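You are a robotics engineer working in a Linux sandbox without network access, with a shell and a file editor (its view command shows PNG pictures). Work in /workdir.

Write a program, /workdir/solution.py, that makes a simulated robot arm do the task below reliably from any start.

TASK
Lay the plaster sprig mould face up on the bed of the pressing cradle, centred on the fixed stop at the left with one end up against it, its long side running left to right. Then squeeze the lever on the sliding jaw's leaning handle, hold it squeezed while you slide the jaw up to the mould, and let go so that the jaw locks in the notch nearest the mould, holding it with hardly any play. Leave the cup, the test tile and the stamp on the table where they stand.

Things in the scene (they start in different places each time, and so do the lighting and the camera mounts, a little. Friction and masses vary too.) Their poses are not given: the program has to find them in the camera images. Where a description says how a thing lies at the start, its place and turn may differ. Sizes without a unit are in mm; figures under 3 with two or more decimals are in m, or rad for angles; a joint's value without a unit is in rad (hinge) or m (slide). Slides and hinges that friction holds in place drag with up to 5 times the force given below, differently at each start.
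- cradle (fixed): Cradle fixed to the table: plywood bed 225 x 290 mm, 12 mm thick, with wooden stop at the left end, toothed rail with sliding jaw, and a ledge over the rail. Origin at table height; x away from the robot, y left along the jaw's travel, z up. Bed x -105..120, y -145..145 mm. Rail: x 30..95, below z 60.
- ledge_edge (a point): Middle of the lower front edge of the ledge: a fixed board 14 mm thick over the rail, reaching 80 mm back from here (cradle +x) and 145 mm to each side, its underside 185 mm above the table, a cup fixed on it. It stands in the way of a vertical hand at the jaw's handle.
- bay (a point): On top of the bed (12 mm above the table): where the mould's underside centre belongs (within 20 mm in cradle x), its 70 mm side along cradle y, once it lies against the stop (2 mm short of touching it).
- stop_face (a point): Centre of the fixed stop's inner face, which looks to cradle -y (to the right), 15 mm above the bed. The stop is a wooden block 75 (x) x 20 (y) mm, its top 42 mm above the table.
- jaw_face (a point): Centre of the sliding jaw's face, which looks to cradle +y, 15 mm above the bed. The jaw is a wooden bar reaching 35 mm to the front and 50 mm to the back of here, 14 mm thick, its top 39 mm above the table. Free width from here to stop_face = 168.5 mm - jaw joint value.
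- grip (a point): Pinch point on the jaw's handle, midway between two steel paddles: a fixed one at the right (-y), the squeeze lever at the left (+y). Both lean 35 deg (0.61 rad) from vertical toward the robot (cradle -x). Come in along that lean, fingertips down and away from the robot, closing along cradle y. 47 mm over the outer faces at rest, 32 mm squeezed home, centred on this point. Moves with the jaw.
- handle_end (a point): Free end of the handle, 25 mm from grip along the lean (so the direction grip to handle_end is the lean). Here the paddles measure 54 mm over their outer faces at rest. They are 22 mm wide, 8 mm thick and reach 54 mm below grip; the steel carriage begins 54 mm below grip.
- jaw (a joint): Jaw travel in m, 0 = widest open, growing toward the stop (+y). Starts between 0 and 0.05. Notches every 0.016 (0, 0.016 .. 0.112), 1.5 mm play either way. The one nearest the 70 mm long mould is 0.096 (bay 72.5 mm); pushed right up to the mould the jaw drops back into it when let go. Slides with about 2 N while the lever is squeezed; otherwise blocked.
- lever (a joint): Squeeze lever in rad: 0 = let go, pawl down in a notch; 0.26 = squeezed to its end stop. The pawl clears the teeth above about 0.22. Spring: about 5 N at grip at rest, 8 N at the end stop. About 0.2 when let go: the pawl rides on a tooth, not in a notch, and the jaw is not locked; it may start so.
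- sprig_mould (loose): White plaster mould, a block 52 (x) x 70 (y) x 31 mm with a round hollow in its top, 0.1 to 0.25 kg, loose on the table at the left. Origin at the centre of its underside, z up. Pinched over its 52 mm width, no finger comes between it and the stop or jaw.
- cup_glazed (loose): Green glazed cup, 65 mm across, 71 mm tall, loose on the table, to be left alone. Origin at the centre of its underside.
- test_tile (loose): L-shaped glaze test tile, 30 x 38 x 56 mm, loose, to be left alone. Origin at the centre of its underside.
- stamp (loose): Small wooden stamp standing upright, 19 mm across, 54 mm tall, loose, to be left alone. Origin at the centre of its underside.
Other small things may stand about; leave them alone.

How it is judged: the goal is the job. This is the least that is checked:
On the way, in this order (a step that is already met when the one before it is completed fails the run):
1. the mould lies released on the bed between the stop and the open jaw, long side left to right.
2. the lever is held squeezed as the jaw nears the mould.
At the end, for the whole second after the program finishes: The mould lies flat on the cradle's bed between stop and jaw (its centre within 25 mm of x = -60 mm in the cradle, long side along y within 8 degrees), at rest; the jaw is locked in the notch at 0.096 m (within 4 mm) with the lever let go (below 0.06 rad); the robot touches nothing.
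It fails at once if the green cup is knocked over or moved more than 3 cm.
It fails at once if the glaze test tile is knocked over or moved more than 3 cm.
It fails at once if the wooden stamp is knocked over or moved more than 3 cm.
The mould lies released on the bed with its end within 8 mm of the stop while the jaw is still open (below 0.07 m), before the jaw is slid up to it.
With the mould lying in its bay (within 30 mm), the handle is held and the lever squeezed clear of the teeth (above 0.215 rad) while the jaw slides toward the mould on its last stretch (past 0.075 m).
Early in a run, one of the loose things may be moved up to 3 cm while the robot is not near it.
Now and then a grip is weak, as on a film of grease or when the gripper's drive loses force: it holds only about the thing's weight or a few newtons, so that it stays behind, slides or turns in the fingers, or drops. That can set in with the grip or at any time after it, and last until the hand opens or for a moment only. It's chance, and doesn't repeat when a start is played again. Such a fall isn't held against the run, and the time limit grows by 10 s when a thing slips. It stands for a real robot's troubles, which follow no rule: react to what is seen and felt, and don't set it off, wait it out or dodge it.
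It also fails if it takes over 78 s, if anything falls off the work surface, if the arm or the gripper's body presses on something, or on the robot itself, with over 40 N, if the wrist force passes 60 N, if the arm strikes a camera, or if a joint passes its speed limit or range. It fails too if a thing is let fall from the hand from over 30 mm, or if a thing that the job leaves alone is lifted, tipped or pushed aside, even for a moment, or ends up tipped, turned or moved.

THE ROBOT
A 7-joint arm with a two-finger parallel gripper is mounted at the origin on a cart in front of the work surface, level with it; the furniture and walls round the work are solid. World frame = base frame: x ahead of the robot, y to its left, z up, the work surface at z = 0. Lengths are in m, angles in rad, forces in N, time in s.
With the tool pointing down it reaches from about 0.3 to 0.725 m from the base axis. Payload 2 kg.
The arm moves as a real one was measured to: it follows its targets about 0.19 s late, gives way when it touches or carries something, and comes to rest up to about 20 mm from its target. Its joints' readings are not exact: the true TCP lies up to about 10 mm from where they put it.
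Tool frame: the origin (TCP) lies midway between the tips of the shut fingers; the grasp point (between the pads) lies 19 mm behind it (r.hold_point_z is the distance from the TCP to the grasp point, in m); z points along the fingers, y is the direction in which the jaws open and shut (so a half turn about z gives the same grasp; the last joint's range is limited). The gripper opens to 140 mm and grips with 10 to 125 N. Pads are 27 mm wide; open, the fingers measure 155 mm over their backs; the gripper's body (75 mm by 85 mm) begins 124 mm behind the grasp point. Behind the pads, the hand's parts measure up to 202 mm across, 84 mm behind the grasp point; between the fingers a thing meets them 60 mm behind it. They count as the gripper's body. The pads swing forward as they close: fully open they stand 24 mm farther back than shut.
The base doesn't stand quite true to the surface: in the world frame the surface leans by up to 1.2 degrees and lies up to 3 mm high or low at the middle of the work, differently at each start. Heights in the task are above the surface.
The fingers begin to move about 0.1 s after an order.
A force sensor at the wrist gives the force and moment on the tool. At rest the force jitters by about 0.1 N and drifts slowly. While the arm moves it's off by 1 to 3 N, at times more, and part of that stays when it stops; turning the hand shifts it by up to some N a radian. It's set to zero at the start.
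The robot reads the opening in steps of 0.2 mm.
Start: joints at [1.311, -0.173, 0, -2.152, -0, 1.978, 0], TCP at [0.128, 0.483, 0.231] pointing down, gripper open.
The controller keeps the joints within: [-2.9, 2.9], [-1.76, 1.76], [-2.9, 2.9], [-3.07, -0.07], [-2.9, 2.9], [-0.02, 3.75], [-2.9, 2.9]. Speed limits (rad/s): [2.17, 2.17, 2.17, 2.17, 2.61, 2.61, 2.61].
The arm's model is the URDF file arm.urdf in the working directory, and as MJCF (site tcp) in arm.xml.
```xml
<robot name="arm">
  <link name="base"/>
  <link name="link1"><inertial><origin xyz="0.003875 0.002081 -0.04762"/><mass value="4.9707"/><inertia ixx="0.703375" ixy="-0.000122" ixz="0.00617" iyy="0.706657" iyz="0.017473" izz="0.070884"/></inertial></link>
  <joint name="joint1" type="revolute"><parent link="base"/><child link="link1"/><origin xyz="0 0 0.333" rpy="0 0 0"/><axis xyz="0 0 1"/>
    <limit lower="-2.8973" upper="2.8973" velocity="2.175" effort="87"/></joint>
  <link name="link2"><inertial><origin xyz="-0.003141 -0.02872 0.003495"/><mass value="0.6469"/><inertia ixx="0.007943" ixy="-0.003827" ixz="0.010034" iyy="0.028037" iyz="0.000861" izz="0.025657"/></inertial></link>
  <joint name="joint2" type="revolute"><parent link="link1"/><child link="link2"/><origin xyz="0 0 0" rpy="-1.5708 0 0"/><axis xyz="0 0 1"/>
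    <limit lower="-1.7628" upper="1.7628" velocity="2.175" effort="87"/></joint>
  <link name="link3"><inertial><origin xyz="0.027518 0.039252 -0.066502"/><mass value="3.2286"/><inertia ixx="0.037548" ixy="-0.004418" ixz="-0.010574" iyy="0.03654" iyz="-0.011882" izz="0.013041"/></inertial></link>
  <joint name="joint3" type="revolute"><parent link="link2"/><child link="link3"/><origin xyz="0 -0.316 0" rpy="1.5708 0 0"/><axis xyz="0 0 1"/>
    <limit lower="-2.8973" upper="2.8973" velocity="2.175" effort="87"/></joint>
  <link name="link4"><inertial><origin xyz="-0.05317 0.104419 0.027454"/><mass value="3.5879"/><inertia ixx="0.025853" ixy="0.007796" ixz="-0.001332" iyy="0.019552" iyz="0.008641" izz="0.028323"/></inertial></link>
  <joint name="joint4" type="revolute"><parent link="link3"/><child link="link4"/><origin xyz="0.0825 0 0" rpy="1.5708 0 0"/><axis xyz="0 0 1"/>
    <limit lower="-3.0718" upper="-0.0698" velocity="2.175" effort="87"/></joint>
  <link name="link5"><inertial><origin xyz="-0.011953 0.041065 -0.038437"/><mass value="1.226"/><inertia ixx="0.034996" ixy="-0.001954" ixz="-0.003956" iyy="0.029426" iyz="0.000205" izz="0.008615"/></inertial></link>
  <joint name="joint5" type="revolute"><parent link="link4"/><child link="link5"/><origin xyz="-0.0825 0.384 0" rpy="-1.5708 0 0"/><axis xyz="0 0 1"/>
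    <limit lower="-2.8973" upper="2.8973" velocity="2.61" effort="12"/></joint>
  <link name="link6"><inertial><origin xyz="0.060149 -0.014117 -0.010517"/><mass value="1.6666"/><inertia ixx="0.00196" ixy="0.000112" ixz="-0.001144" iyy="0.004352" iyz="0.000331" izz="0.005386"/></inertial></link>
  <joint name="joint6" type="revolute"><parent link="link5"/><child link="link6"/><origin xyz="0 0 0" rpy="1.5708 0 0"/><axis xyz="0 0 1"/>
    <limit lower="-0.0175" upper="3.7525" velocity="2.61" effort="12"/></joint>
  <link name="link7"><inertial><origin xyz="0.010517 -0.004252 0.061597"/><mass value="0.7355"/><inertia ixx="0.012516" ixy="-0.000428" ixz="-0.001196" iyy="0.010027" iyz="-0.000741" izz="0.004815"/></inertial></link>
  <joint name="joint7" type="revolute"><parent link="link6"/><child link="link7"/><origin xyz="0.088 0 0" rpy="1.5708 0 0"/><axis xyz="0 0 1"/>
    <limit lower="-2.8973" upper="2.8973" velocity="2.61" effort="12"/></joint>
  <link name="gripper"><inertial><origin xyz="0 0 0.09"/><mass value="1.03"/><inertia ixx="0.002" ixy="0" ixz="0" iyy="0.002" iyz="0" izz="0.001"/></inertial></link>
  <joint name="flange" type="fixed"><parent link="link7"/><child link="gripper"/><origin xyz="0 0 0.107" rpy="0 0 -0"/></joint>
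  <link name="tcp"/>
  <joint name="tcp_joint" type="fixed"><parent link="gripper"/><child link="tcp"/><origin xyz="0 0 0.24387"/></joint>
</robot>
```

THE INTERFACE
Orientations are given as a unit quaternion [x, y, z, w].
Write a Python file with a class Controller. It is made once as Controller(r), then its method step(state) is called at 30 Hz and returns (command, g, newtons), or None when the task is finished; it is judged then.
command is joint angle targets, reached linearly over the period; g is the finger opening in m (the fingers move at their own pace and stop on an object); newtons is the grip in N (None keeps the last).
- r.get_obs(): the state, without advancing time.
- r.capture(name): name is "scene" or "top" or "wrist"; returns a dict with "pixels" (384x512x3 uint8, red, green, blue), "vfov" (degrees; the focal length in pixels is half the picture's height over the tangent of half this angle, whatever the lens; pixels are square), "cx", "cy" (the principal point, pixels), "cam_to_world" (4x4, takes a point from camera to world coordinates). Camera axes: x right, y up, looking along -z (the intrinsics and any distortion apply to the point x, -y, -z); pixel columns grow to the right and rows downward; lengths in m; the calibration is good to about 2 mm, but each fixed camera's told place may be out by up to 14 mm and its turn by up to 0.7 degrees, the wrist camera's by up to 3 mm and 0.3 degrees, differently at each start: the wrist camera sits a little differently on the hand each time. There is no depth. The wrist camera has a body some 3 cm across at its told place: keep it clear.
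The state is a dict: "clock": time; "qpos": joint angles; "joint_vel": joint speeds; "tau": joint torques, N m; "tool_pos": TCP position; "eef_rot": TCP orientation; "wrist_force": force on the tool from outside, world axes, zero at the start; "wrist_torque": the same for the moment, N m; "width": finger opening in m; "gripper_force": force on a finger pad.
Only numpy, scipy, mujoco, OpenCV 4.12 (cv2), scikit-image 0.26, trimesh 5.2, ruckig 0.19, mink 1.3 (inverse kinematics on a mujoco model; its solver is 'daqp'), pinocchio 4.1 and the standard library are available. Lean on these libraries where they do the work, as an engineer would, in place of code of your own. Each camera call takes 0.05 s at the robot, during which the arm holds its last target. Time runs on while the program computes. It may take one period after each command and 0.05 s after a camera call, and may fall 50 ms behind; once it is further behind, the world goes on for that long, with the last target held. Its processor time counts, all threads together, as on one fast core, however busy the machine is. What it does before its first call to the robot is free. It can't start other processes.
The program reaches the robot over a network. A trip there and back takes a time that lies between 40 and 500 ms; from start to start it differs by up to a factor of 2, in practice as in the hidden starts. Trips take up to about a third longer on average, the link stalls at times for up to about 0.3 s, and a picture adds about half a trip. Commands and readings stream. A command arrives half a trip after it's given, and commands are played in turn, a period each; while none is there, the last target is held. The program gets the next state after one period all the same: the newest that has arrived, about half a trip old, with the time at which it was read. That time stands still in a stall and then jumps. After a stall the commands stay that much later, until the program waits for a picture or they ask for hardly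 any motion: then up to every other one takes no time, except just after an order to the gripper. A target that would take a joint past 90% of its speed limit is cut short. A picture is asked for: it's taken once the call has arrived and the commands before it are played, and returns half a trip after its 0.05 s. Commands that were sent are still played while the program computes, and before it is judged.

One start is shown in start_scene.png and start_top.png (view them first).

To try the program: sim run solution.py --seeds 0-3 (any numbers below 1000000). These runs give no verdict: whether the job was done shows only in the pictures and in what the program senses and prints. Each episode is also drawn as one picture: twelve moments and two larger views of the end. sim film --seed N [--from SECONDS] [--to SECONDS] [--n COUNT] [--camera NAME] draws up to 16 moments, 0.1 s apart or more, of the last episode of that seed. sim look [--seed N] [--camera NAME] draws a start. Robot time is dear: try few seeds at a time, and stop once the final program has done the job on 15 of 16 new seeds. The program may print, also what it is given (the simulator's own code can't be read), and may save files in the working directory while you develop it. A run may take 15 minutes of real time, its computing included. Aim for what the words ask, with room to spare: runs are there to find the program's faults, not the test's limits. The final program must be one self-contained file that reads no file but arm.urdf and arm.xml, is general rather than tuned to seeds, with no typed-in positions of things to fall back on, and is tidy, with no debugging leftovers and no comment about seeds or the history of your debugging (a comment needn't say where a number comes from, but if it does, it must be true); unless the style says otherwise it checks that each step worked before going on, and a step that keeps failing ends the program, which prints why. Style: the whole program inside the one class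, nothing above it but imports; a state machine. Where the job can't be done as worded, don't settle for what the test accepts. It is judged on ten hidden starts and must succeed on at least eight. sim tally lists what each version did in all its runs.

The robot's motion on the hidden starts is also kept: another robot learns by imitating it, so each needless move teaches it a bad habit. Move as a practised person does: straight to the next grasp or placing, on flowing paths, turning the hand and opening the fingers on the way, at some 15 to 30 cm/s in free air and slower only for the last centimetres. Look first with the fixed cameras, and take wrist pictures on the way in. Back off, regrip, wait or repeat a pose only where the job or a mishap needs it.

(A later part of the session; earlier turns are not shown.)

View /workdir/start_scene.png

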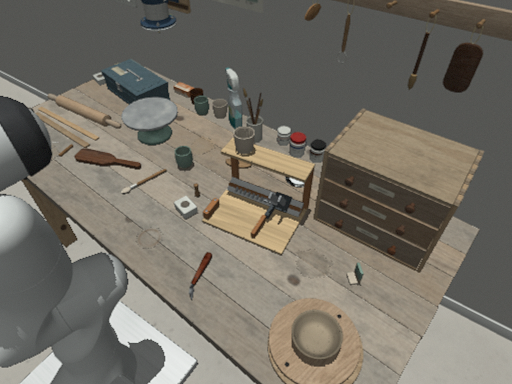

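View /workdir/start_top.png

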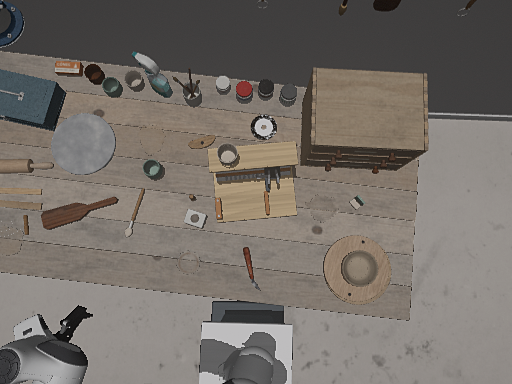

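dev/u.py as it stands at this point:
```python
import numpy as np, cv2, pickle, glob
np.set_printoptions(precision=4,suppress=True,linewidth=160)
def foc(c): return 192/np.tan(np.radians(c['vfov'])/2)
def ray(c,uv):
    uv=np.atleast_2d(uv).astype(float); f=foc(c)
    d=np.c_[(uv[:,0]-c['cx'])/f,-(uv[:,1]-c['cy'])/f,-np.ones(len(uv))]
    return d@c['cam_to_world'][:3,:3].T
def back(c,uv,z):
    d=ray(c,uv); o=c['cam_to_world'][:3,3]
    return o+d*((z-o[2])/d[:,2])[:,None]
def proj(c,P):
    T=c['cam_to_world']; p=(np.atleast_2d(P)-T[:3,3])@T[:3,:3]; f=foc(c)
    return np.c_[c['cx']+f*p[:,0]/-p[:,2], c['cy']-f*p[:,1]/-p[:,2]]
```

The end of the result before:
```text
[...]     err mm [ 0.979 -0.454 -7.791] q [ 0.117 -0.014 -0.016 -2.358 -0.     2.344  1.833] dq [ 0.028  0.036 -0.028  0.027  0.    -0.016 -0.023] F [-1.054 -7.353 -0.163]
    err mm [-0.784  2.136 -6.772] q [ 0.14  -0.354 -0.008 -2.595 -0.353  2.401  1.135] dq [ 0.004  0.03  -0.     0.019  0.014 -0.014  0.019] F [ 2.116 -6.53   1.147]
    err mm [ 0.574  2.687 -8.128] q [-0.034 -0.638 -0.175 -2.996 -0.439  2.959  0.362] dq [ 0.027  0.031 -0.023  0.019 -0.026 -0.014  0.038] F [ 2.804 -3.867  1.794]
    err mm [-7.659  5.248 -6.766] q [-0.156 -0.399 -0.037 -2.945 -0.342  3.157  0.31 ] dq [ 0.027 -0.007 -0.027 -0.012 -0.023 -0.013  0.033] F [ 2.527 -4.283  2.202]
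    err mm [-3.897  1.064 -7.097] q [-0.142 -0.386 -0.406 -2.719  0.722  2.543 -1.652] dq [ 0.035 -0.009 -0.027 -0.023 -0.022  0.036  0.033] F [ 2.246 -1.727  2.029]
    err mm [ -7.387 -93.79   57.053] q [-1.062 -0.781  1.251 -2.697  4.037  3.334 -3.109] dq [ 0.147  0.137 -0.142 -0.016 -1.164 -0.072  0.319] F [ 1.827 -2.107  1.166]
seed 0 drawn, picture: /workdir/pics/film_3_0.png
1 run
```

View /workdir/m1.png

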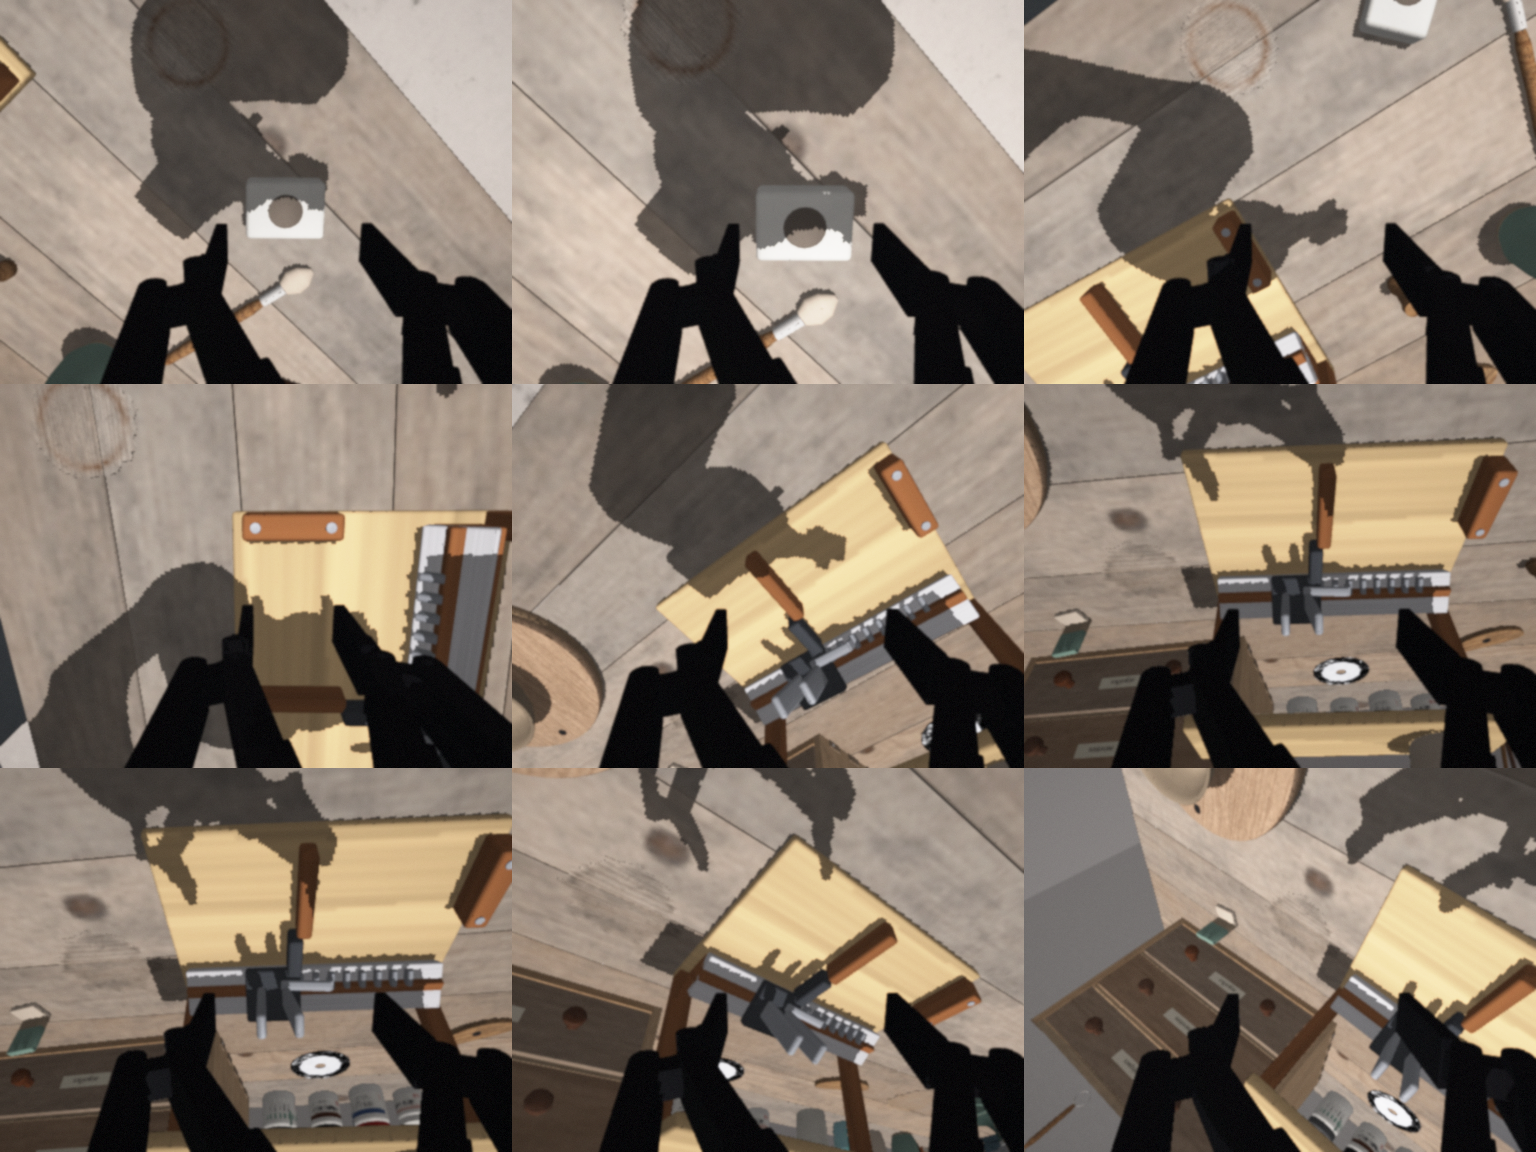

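```bash
cd /workdir/dev; cat >> u.py <<'E'
def plot(rows,fn,W=1500,H=150,t0=None,t1=None):
    out=[]
    cols=[(200,0,0),(0,0,220),(0,150,0),(0,160,200),(150,0,150)]
    for name,ser in rows:
        im=np.full((H,W,3),255,np.uint8)
        a=min(t.min() for t,y in ser) if t0 is None else t0; b=max(t.max() for t,y in ser) if t1 is None else t1
        ser=[(t[(t>=a)&(t<=b)],y[(t>=a)&(t<=b)]) for t,y in ser]
        lo=min(y.min() for t,y in ser); hi=max(y.max() for t,y in ser)+1e-9
        X=lambda t:(t-a)/(b-a)*(W-1); Y=lambda y:H-5-(y-lo)/(hi-lo)*(H-10)
        for k in range(int(a),int(b)+1):
            cv2.line(im,(int(X(k)),0),(int(X(k)),H),(225,225,225)); cv2.putText(im,str(k),(int(X(k)),H-3),0,.35,(99,99,99))
        cv2.line(im,(0,int(Y(0))),(W,int(Y(0))),(190,190,190)) if lo<0<hi else 0
        for (t,y),c in zip(ser,cols): cv2.polylines(im,[np.c_[X(t),Y(y)].astype(np.int32)],False,c,1,cv2.LINE_AA)
        cv2.putText(im,'%s %.3f..%.3f'%(name,lo,hi),(5,12),0,.45,(0,0,0)); im[-1]=0; out.append(im)
    cv2.imwrite(fn,np.vstack(out))
def tri(obs):
    A=np.zeros((3,3));b=np.zeros(3)
    for c,uv in obs:
        d=ray(c,uv)[0]; d/=np.linalg.norm(d); M=np.eye(3)-np.outer(d,d); A+=M; b+=M@c['cam_to_world'][:3,3]
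    return np.linalg.solve(A,b)
E
python -c "
from u import *
log,p=pickle.load(open('../data/survey.pkl','rb'))
t=np.array([l[0]['clock'] for l in log]); q=np.array([l[0]['qpos'] for l in log]); c=np.array([l[1] for l in log]);v=np.array([l[0]['joint_vel'] for l in log])
print(np.diff(t)[:120])
n=np.arange(len(t))/30
plot([('j%d'%(j+1),[(n,c[:,j]),(n,q[:,j])]) for j in range(7)]+[('F',[(n,np.array([l[0]['wrist_force'][k] for l in log])) for k in range(3)])],'../m1.png',t1=16.5)
im=[c['pixels'][...,::-1] for c in p if c['name']=='wrist']
f=lambda a:cv2.resize(a,None,fx=4,fy=4,interpolation=cv2.INTER_CUBIC)
cv2.imwrite('../m2.png',np.vstack([np.hstack([f(im[5][130:280,200:400]),f(im[6][140:290,190:390])]),np.hstack([f(im[7][160:310,200:400]),f(im[4][200:350,200:400])])]))
"
```

View /workdir/m1.png

View /workdir/m2.png

```text
[0.325  0.0333 0.0334 0.0333 0.0333 0.0417 0.0333 0.05   0.0334 0.0166 0.0334 0.0333 0.0167 0.075  0.025  0.0333 0.025  0.0167 0.0333 0.0333 0.0167 0.0333
 0.0834 0.025  0.0333 0.0333 0.0417 0.0333 0.0167 0.025  0.0333 0.025  0.0334 0.0333 0.05   0.0333 0.0084 0.0333 0.0333 0.075  0.025  0.0084 0.0333 0.0333
 0.025  0.0334 0.0583 0.0333 0.05   0.0334 0.0333 0.0333 0.025  0.     0.0334 0.0333 0.0583 0.0417 0.0333 0.0334 0.025  0.0333 0.05   0.0333 0.025  0.
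 0.0334 0.0333 0.0667 0.025  0.0166 0.0334 0.5416 0.0334 0.0166 0.0084 0.0333 0.0333 0.075  0.05   0.0334 0.0083 0.0167 0.0333 0.075  0.0333 0.025  0.0334
 0.025  0.025  0.0333 0.0417 0.0333 0.0417 0.0333 0.0417 0.0333 0.0333 0.0084 0.0333 0.0333 0.05   0.0334 0.025  0.0333 0.0417 0.0333 0.0333 0.     0.0334
 0.0333 0.075  0.0333 0.0334 0.025  0.025  0.0333 0.05   0.0333 0.0334]
```

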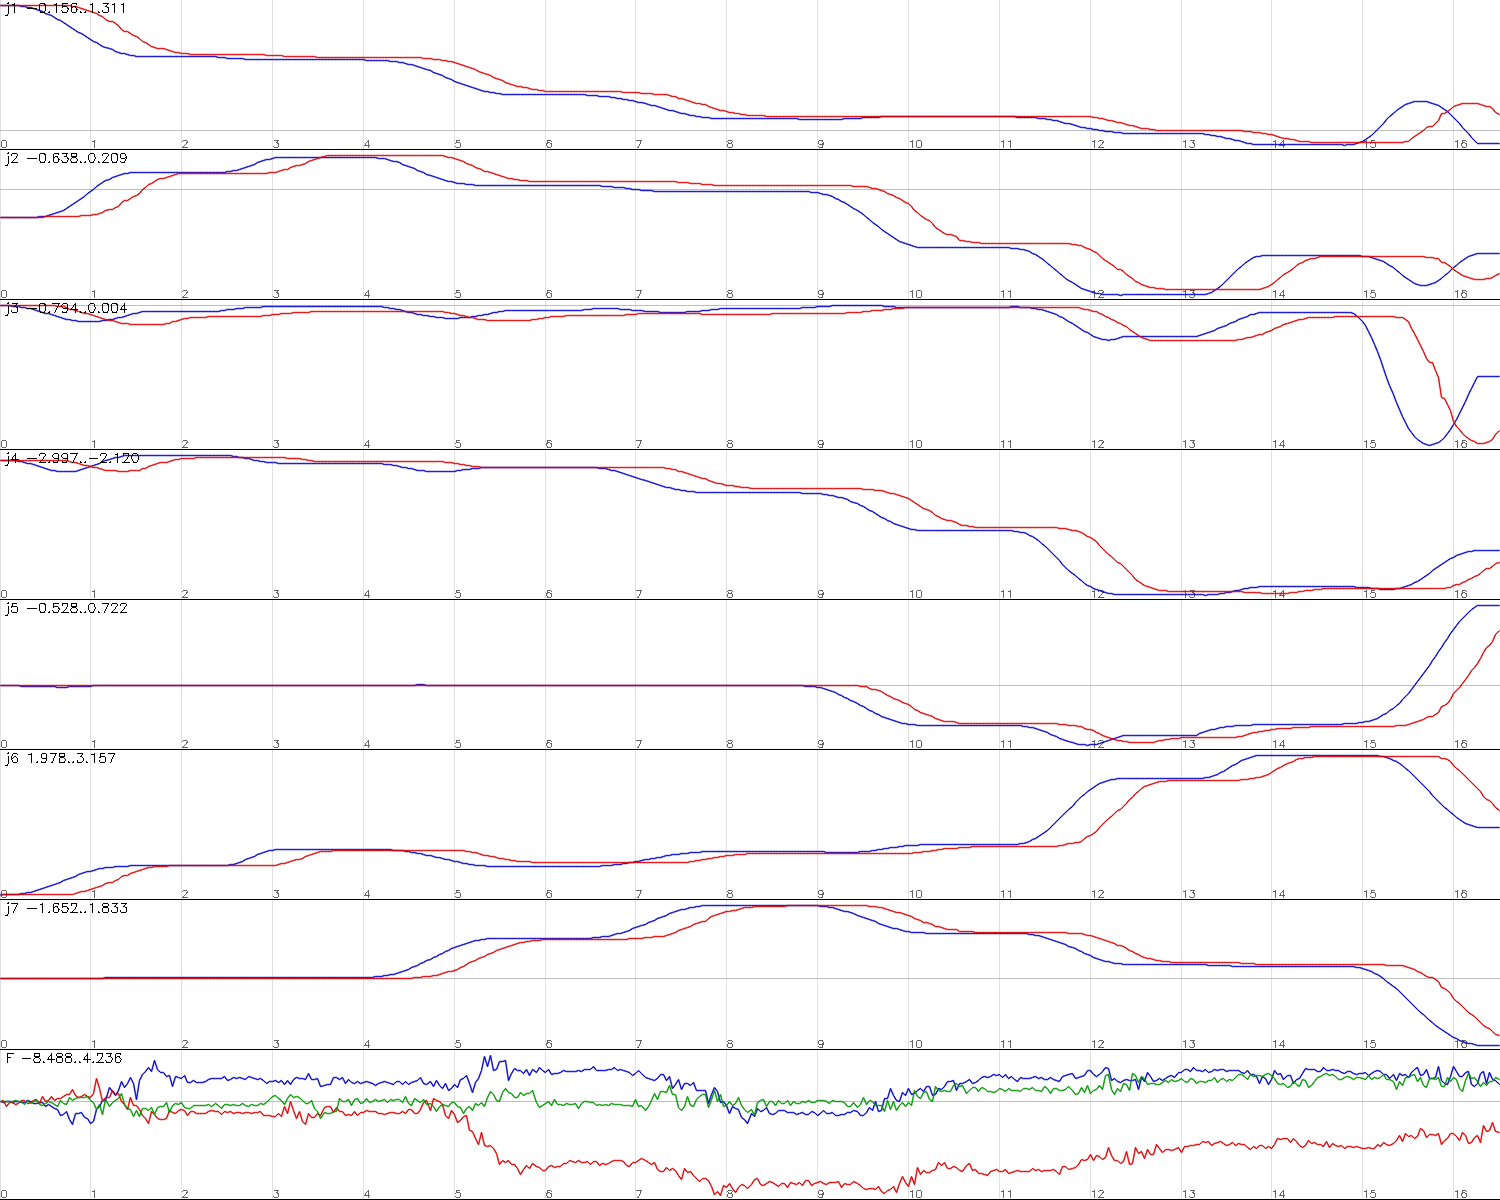

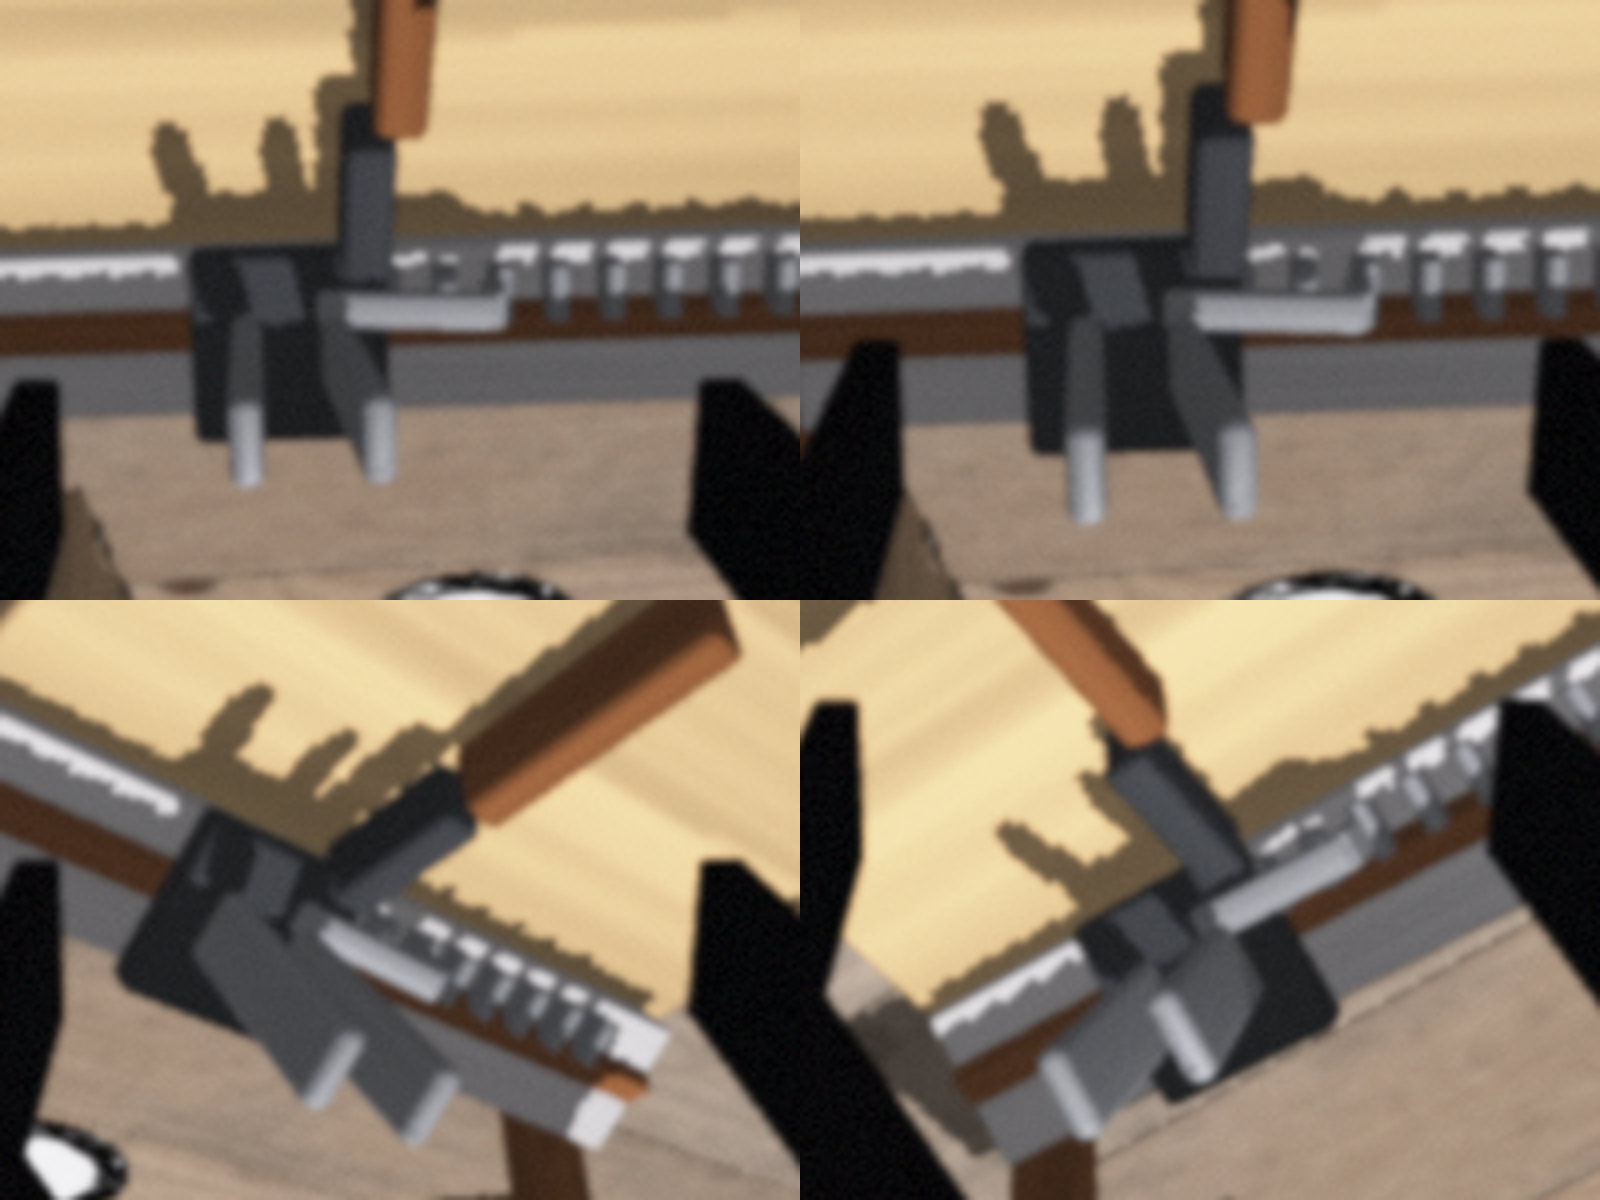

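```bash
cd /workdir/dev; python -c "
from u import *
log,p=pickle.load(open('../data/survey.pkl','rb'))
im=[c['pixels'][...,::-1] for c in p if c['name']=='wrist']
f=lambda a:cv2.resize(a,None,fx=3,fy=3,interpolation=cv2.INTER_CUBIC)
for i in (3,4,5,7): cv2.imwrite('../v%d.png'%i,f(im[i]))
"
```

View /workdir/v3.png

View /workdir/v4.png

View /workdir/v5.png

View /workdir/v7.png

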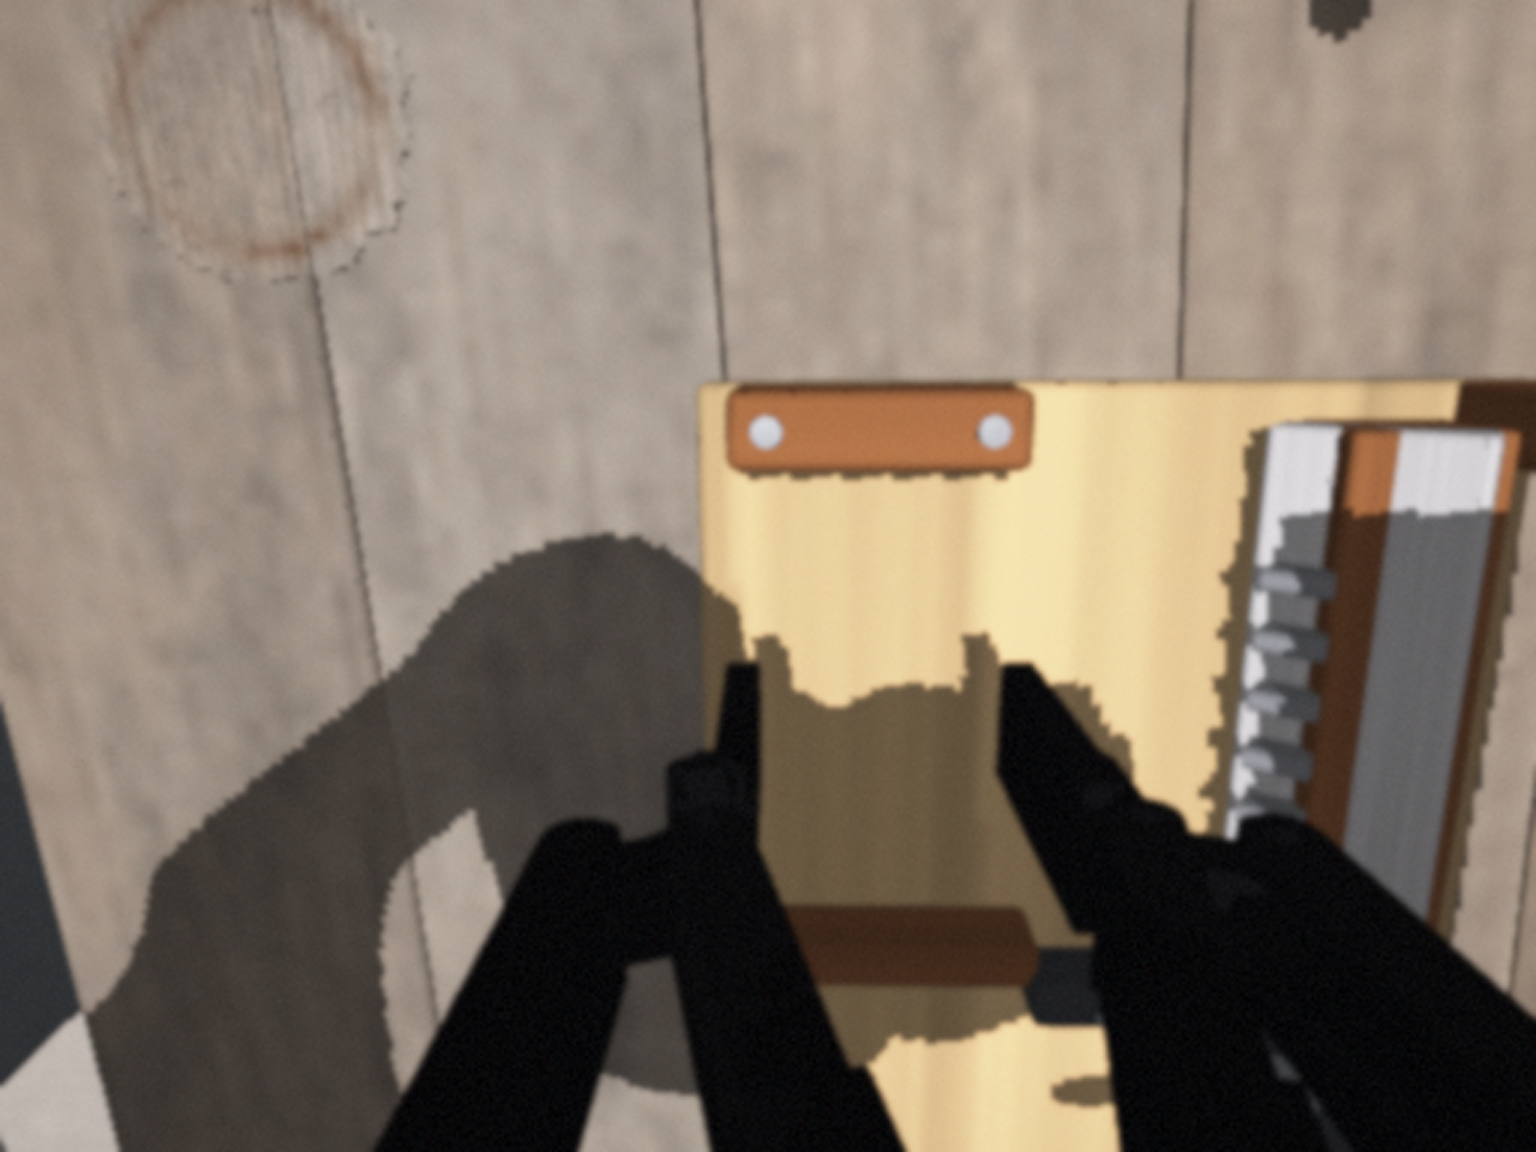

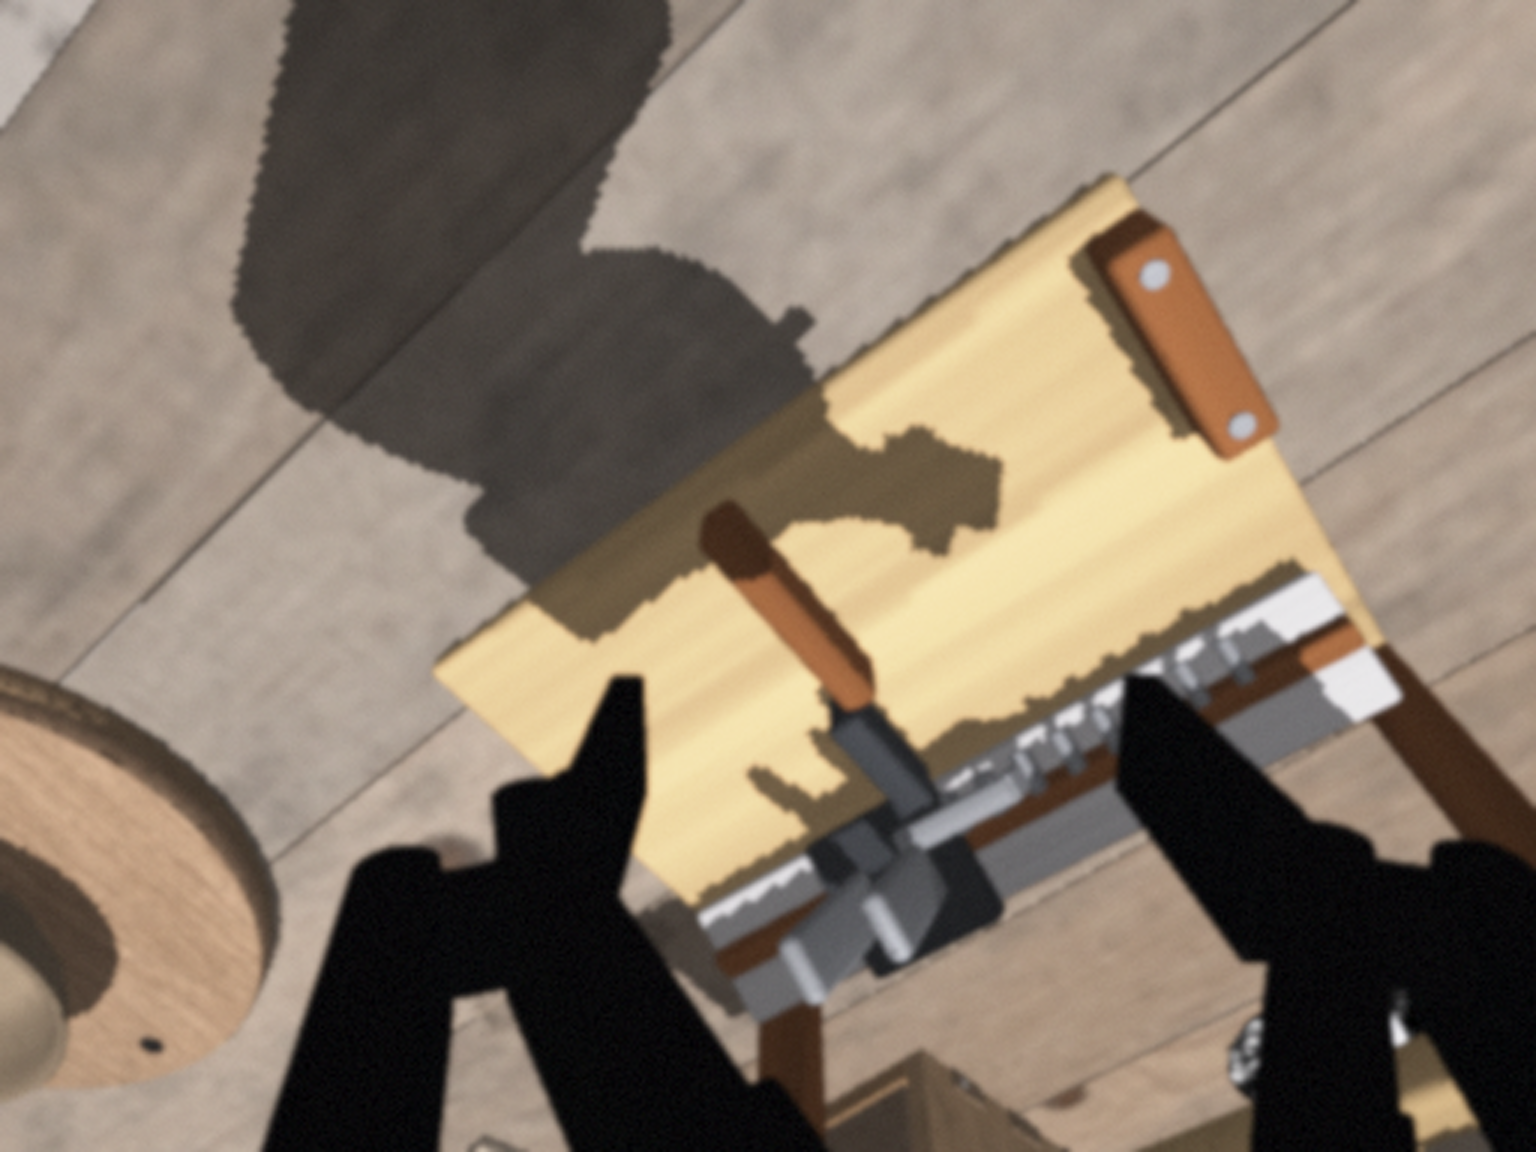

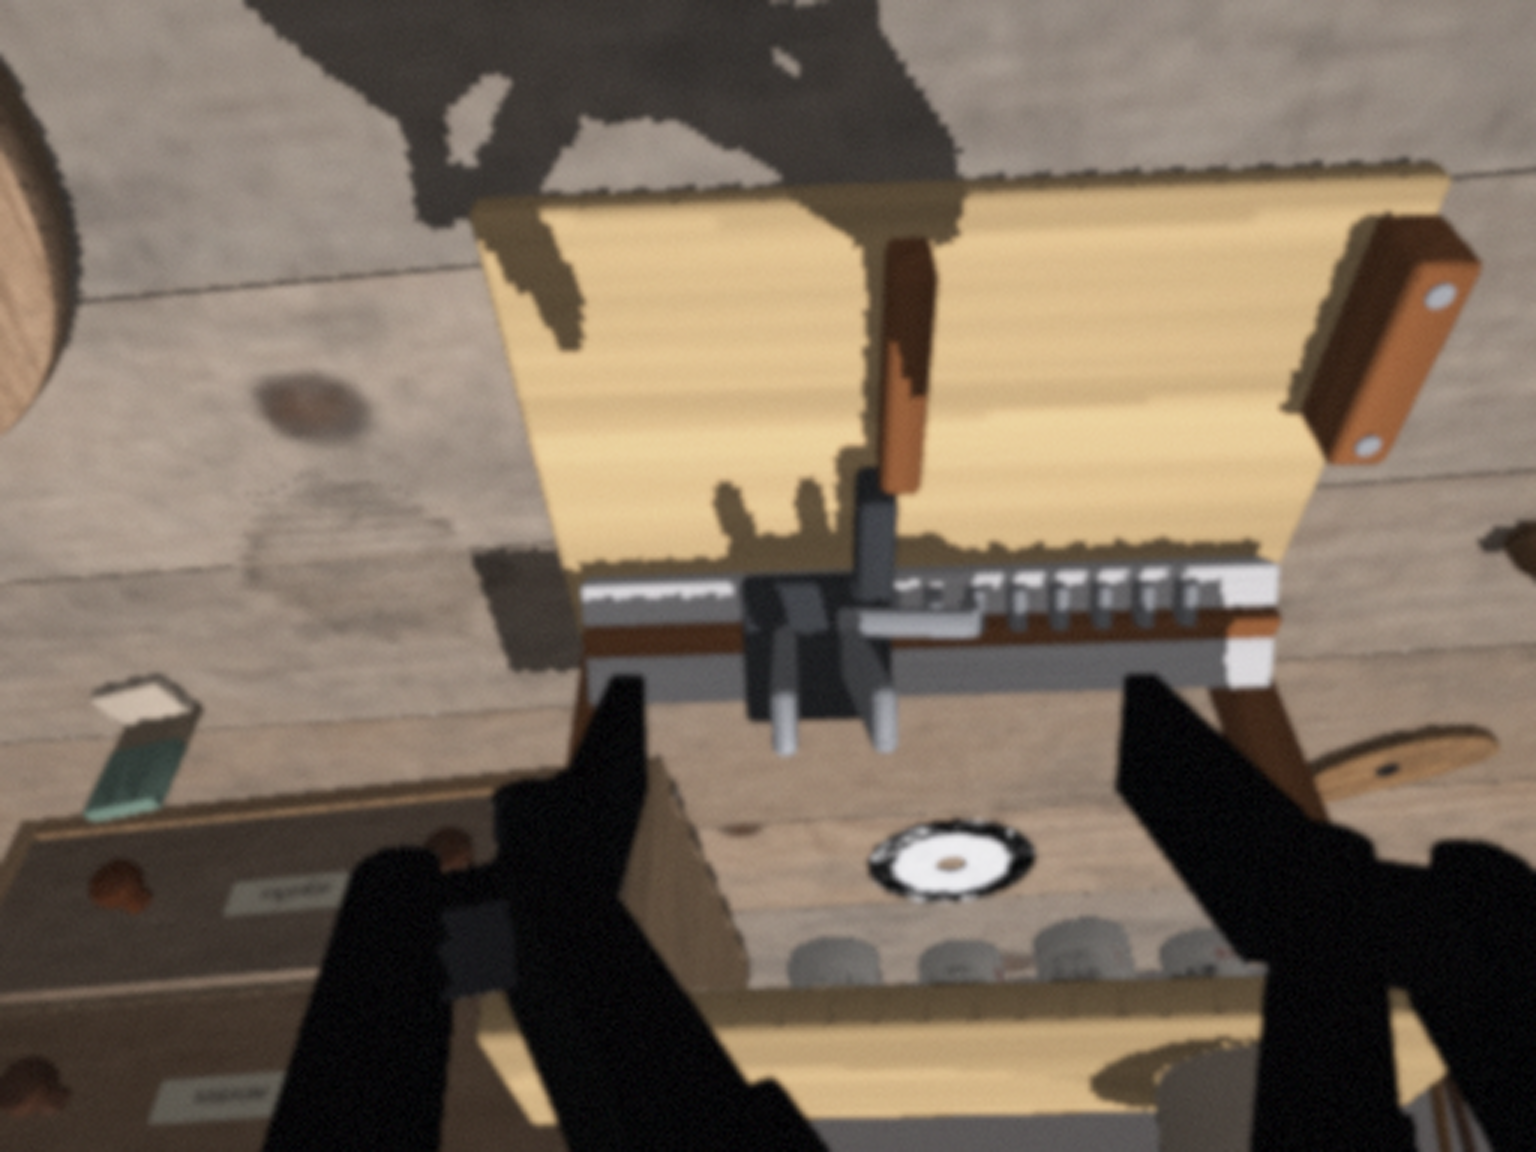

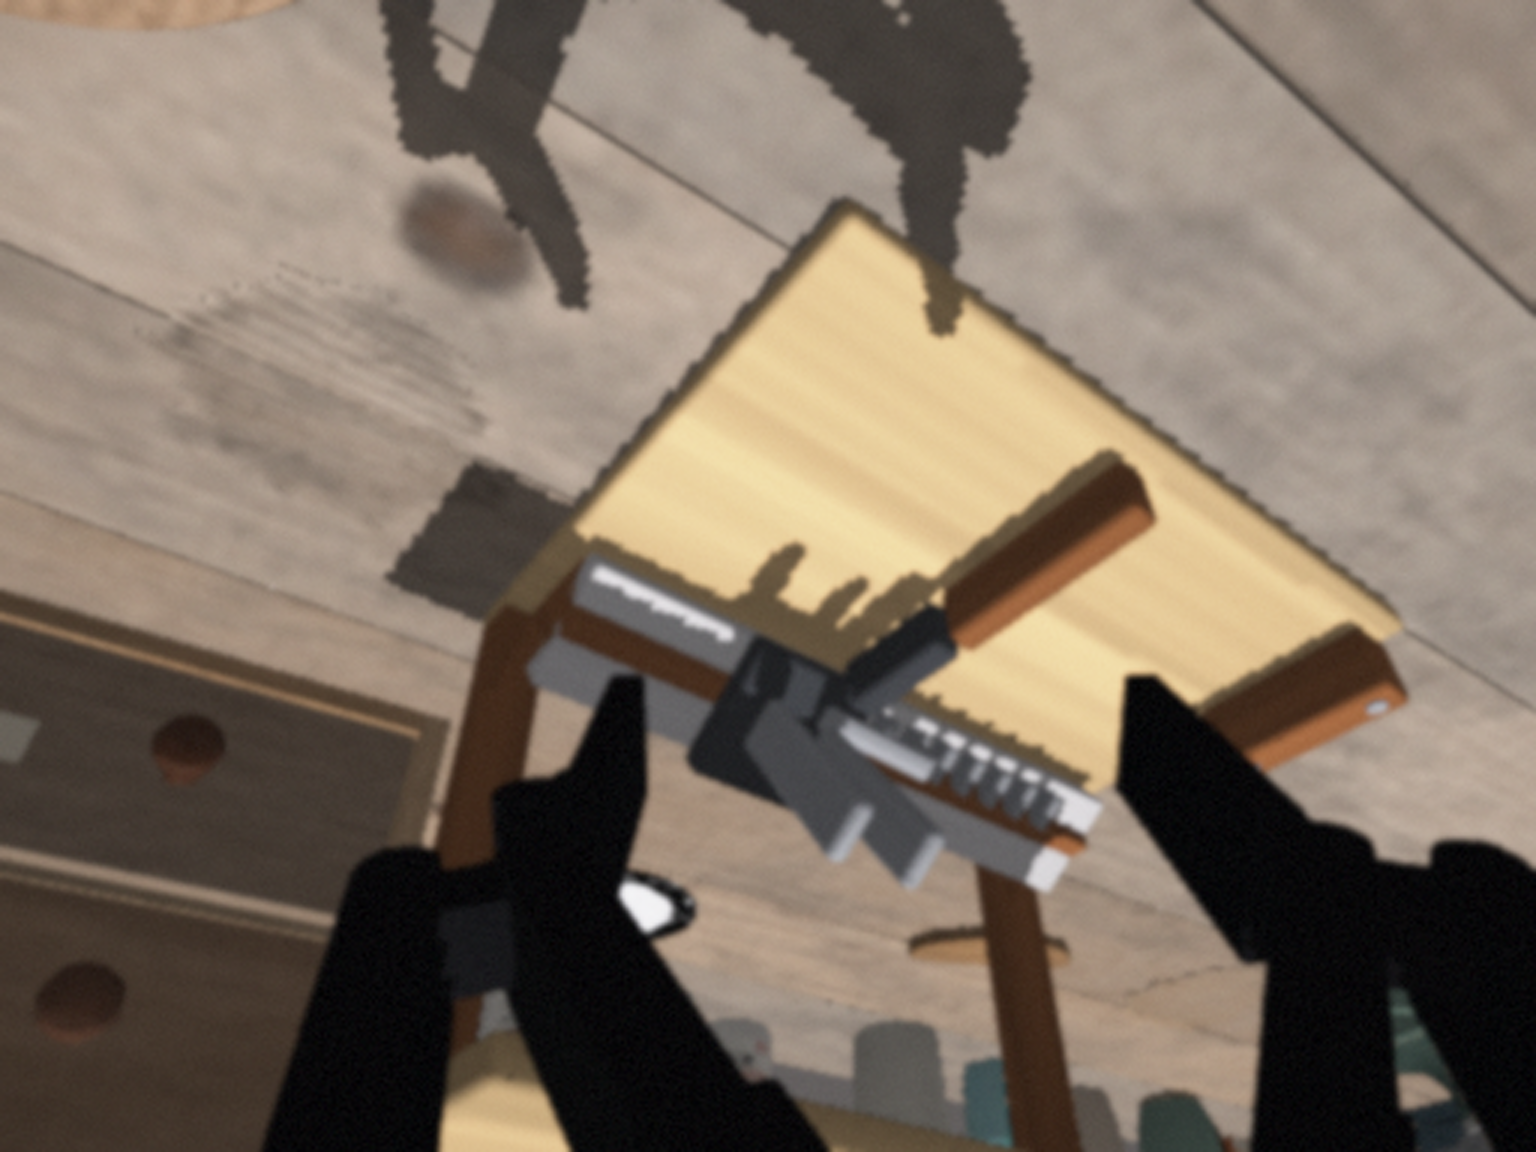

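```bash
cd /workdir/dev; cat > ba.py <<'E'
from u import *
from scipy.optimize import least_squares
from scipy.spatial.transform import Rotation as Rot
log,p=pickle.load(open('../data/survey.pkl','rb'))
W=[c for c in p if c['name']=='wrist']
O={'FL':{3:(699,384),4:(1121,178),5:(1450,178),7:(1403,628)},
'FR':{4:(432,672),5:(472,218),7:(850,215)},
's1':{3:(765,432),4:(1155,274),5:(1440,296),7:(1377,709)},
's2':{3:(995,432),4:(1241,426),5:(1368,446)},
'pf':{4:(803,972),5:(785,723),7:(850,833)},
'pl':{4:(887,927),5:(883,719),7:(924,860)},
'jb':{4:(860,703),5:(902,492),7:(963,640)},
'rail':{3:(1270,426),4:(1318,572),5:(1277,567),7:(1103,800)},
'rail2':{4:(1402,697),5:(1272,686),7:(1048,893)}}
known={'FL':(-.105,.145,.012),'FR':(-.105,-.145,.012)}
free=[k for k in O if k not in known]; ims=[3,4,5,7]
px=lambda uv:(np.array(uv)+.5)/3-.5
a=np.radians(-9.2)
X0=[ (tri([(W[i],px(uv)) for i,uv in O[k].items()])-[.549,-.029,0])@Rot.from_euler('z',a).as_matrix() for k in free]
def res(x,usek):
    o=x[:3]; C=Rot.from_rotvec(x[3:6]).as_matrix(); k1=x[6]*usek
    P=dict(known); P.update({k:x[7+3*i:10+3*i] for i,k in enumerate(free)}); d=x[7+3*len(free):].reshape(-1,6); r=[]
    for k in O:
        for i,uv in O[k].items():
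            c=dict(W[i]); T=c['cam_to_world'].copy(); e=d[ims.index(i)]; T[:3,3]+=e[:3]; T[:3,:3]=Rot.from_rotvec(e[3:]).as_matrix()@T[:3,:3]; c['cam_to_world']=T
            u=proj(c,o+C@P[k])[0]; cc=np.array([c['cx'],c['cy']]); n=(u-cc)/foc(c); u=cc+foc(c)*n*(1+k1*n@n) if 0 else cc+foc(c)*n*(1+k1*(n@n))
            r+=list((u-px(uv))/.5)
    r+=list((d/[.003,.003,.003,.006,.006,.006]).ravel())+list(x[3:5]/.015)+[(P['s1'][2]-.043)/.0005,(P['s2'][2]-.043)/.0005,(P['jb'][2]-.039)/.0005,(P['s1'][1]-P['s2'][1])/.0002,x[6]/1]
    return np.array(r)
for usek in (0,1):
    s=least_squares(res,np.r_[.549,-.029,0,0,0,a,0,np.ravel(X0),np.zeros(24)],args=(usek,),x_scale=.01)
    x=s.x; print('cost',s.cost,x[:7]); 
    for i,k in enumerate(free): print(k,x[7+3*i:10+3*i]*1000)
    print(x[7+3*len(free):].reshape(-1,6)*1000)
from scipy.spatial.transform import Rotation as Rot
for c in W[:3]:
    R=Rot.from_quat(c['st']['eef_rot']).as_matrix(); print(R.T@(c['cam_to_world'][:3,3]-c['st']['tool_pos']),Rot.from_matrix(R.T@c['cam_to_world'][:3,:3]).as_euler('xyz',degrees=True),c['st']['width'])
E
python ba.py
```

```text
cost 16.298459963422882 [ 0.5461 -0.0331  0.0015 -0.0011 -0.0038 -0.1383  0.    ]
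s1 [-86.1102 135.9374  43.6101]
s2 [-30.4173 135.8892  43.0766]
pf [  6.9181 -55.7371 120.6472]
pl [  6.8018 -25.1717 120.0951]
jb [-13.6451 -14.4675  38.8578]
rail [ 43.3368 135.5068  25.1444]
rail2 [ 81.7053 135.0226  55.0377]
[[-0.6598  3.3401 -0.392   0.6399 -1.4999  0.8469]
 [-1.8557  0.2753 -0.9689  3.286   2.1569 -1.3182]
 [ 0.1345 -0.923   0.5661 -2.5441  4.2392 -5.2654]
 [ 2.381  -2.6924  0.7948  0.5874 -4.3662 -0.448 ]]
cost 16.225239473912197 [ 0.5463 -0.0332  0.0013 -0.0012 -0.0047 -0.1387  0.0048]
s1 [-86.1072 135.9795  43.6027]
s2 [-30.4632 135.9369  43.0832]
pf [  6.9732 -55.6345 120.6876]
pl [  6.8356 -25.0538 120.1461]
jb [-13.6907 -14.3412  38.8651]
rail [ 43.106  135.544   25.2158]
rail2 [ 81.374  134.9897  55.1182]
[[-0.5147  3.3627 -0.6768  0.5565 -1.7565  0.7664]
 [-1.7678  0.3701 -0.9198  3.4318  2.1757 -1.4034]
 [-0.023  -0.8532  0.7835 -2.4559  4.5068 -5.2219]
 [ 2.3054 -2.8796  0.8131  0.6908 -4.4932 -0.1469]]
[-0.0825  0.0209 -0.2242] [165.7777   0.0247 -89.9461] 0.085085
[-0.0825  0.0209 -0.2242] [165.7779   0.0247 -89.9459] 0.085085
[-0.0825  0.0209 -0.2242] [165.7779   0.0248 -89.9473] 0.085085
```

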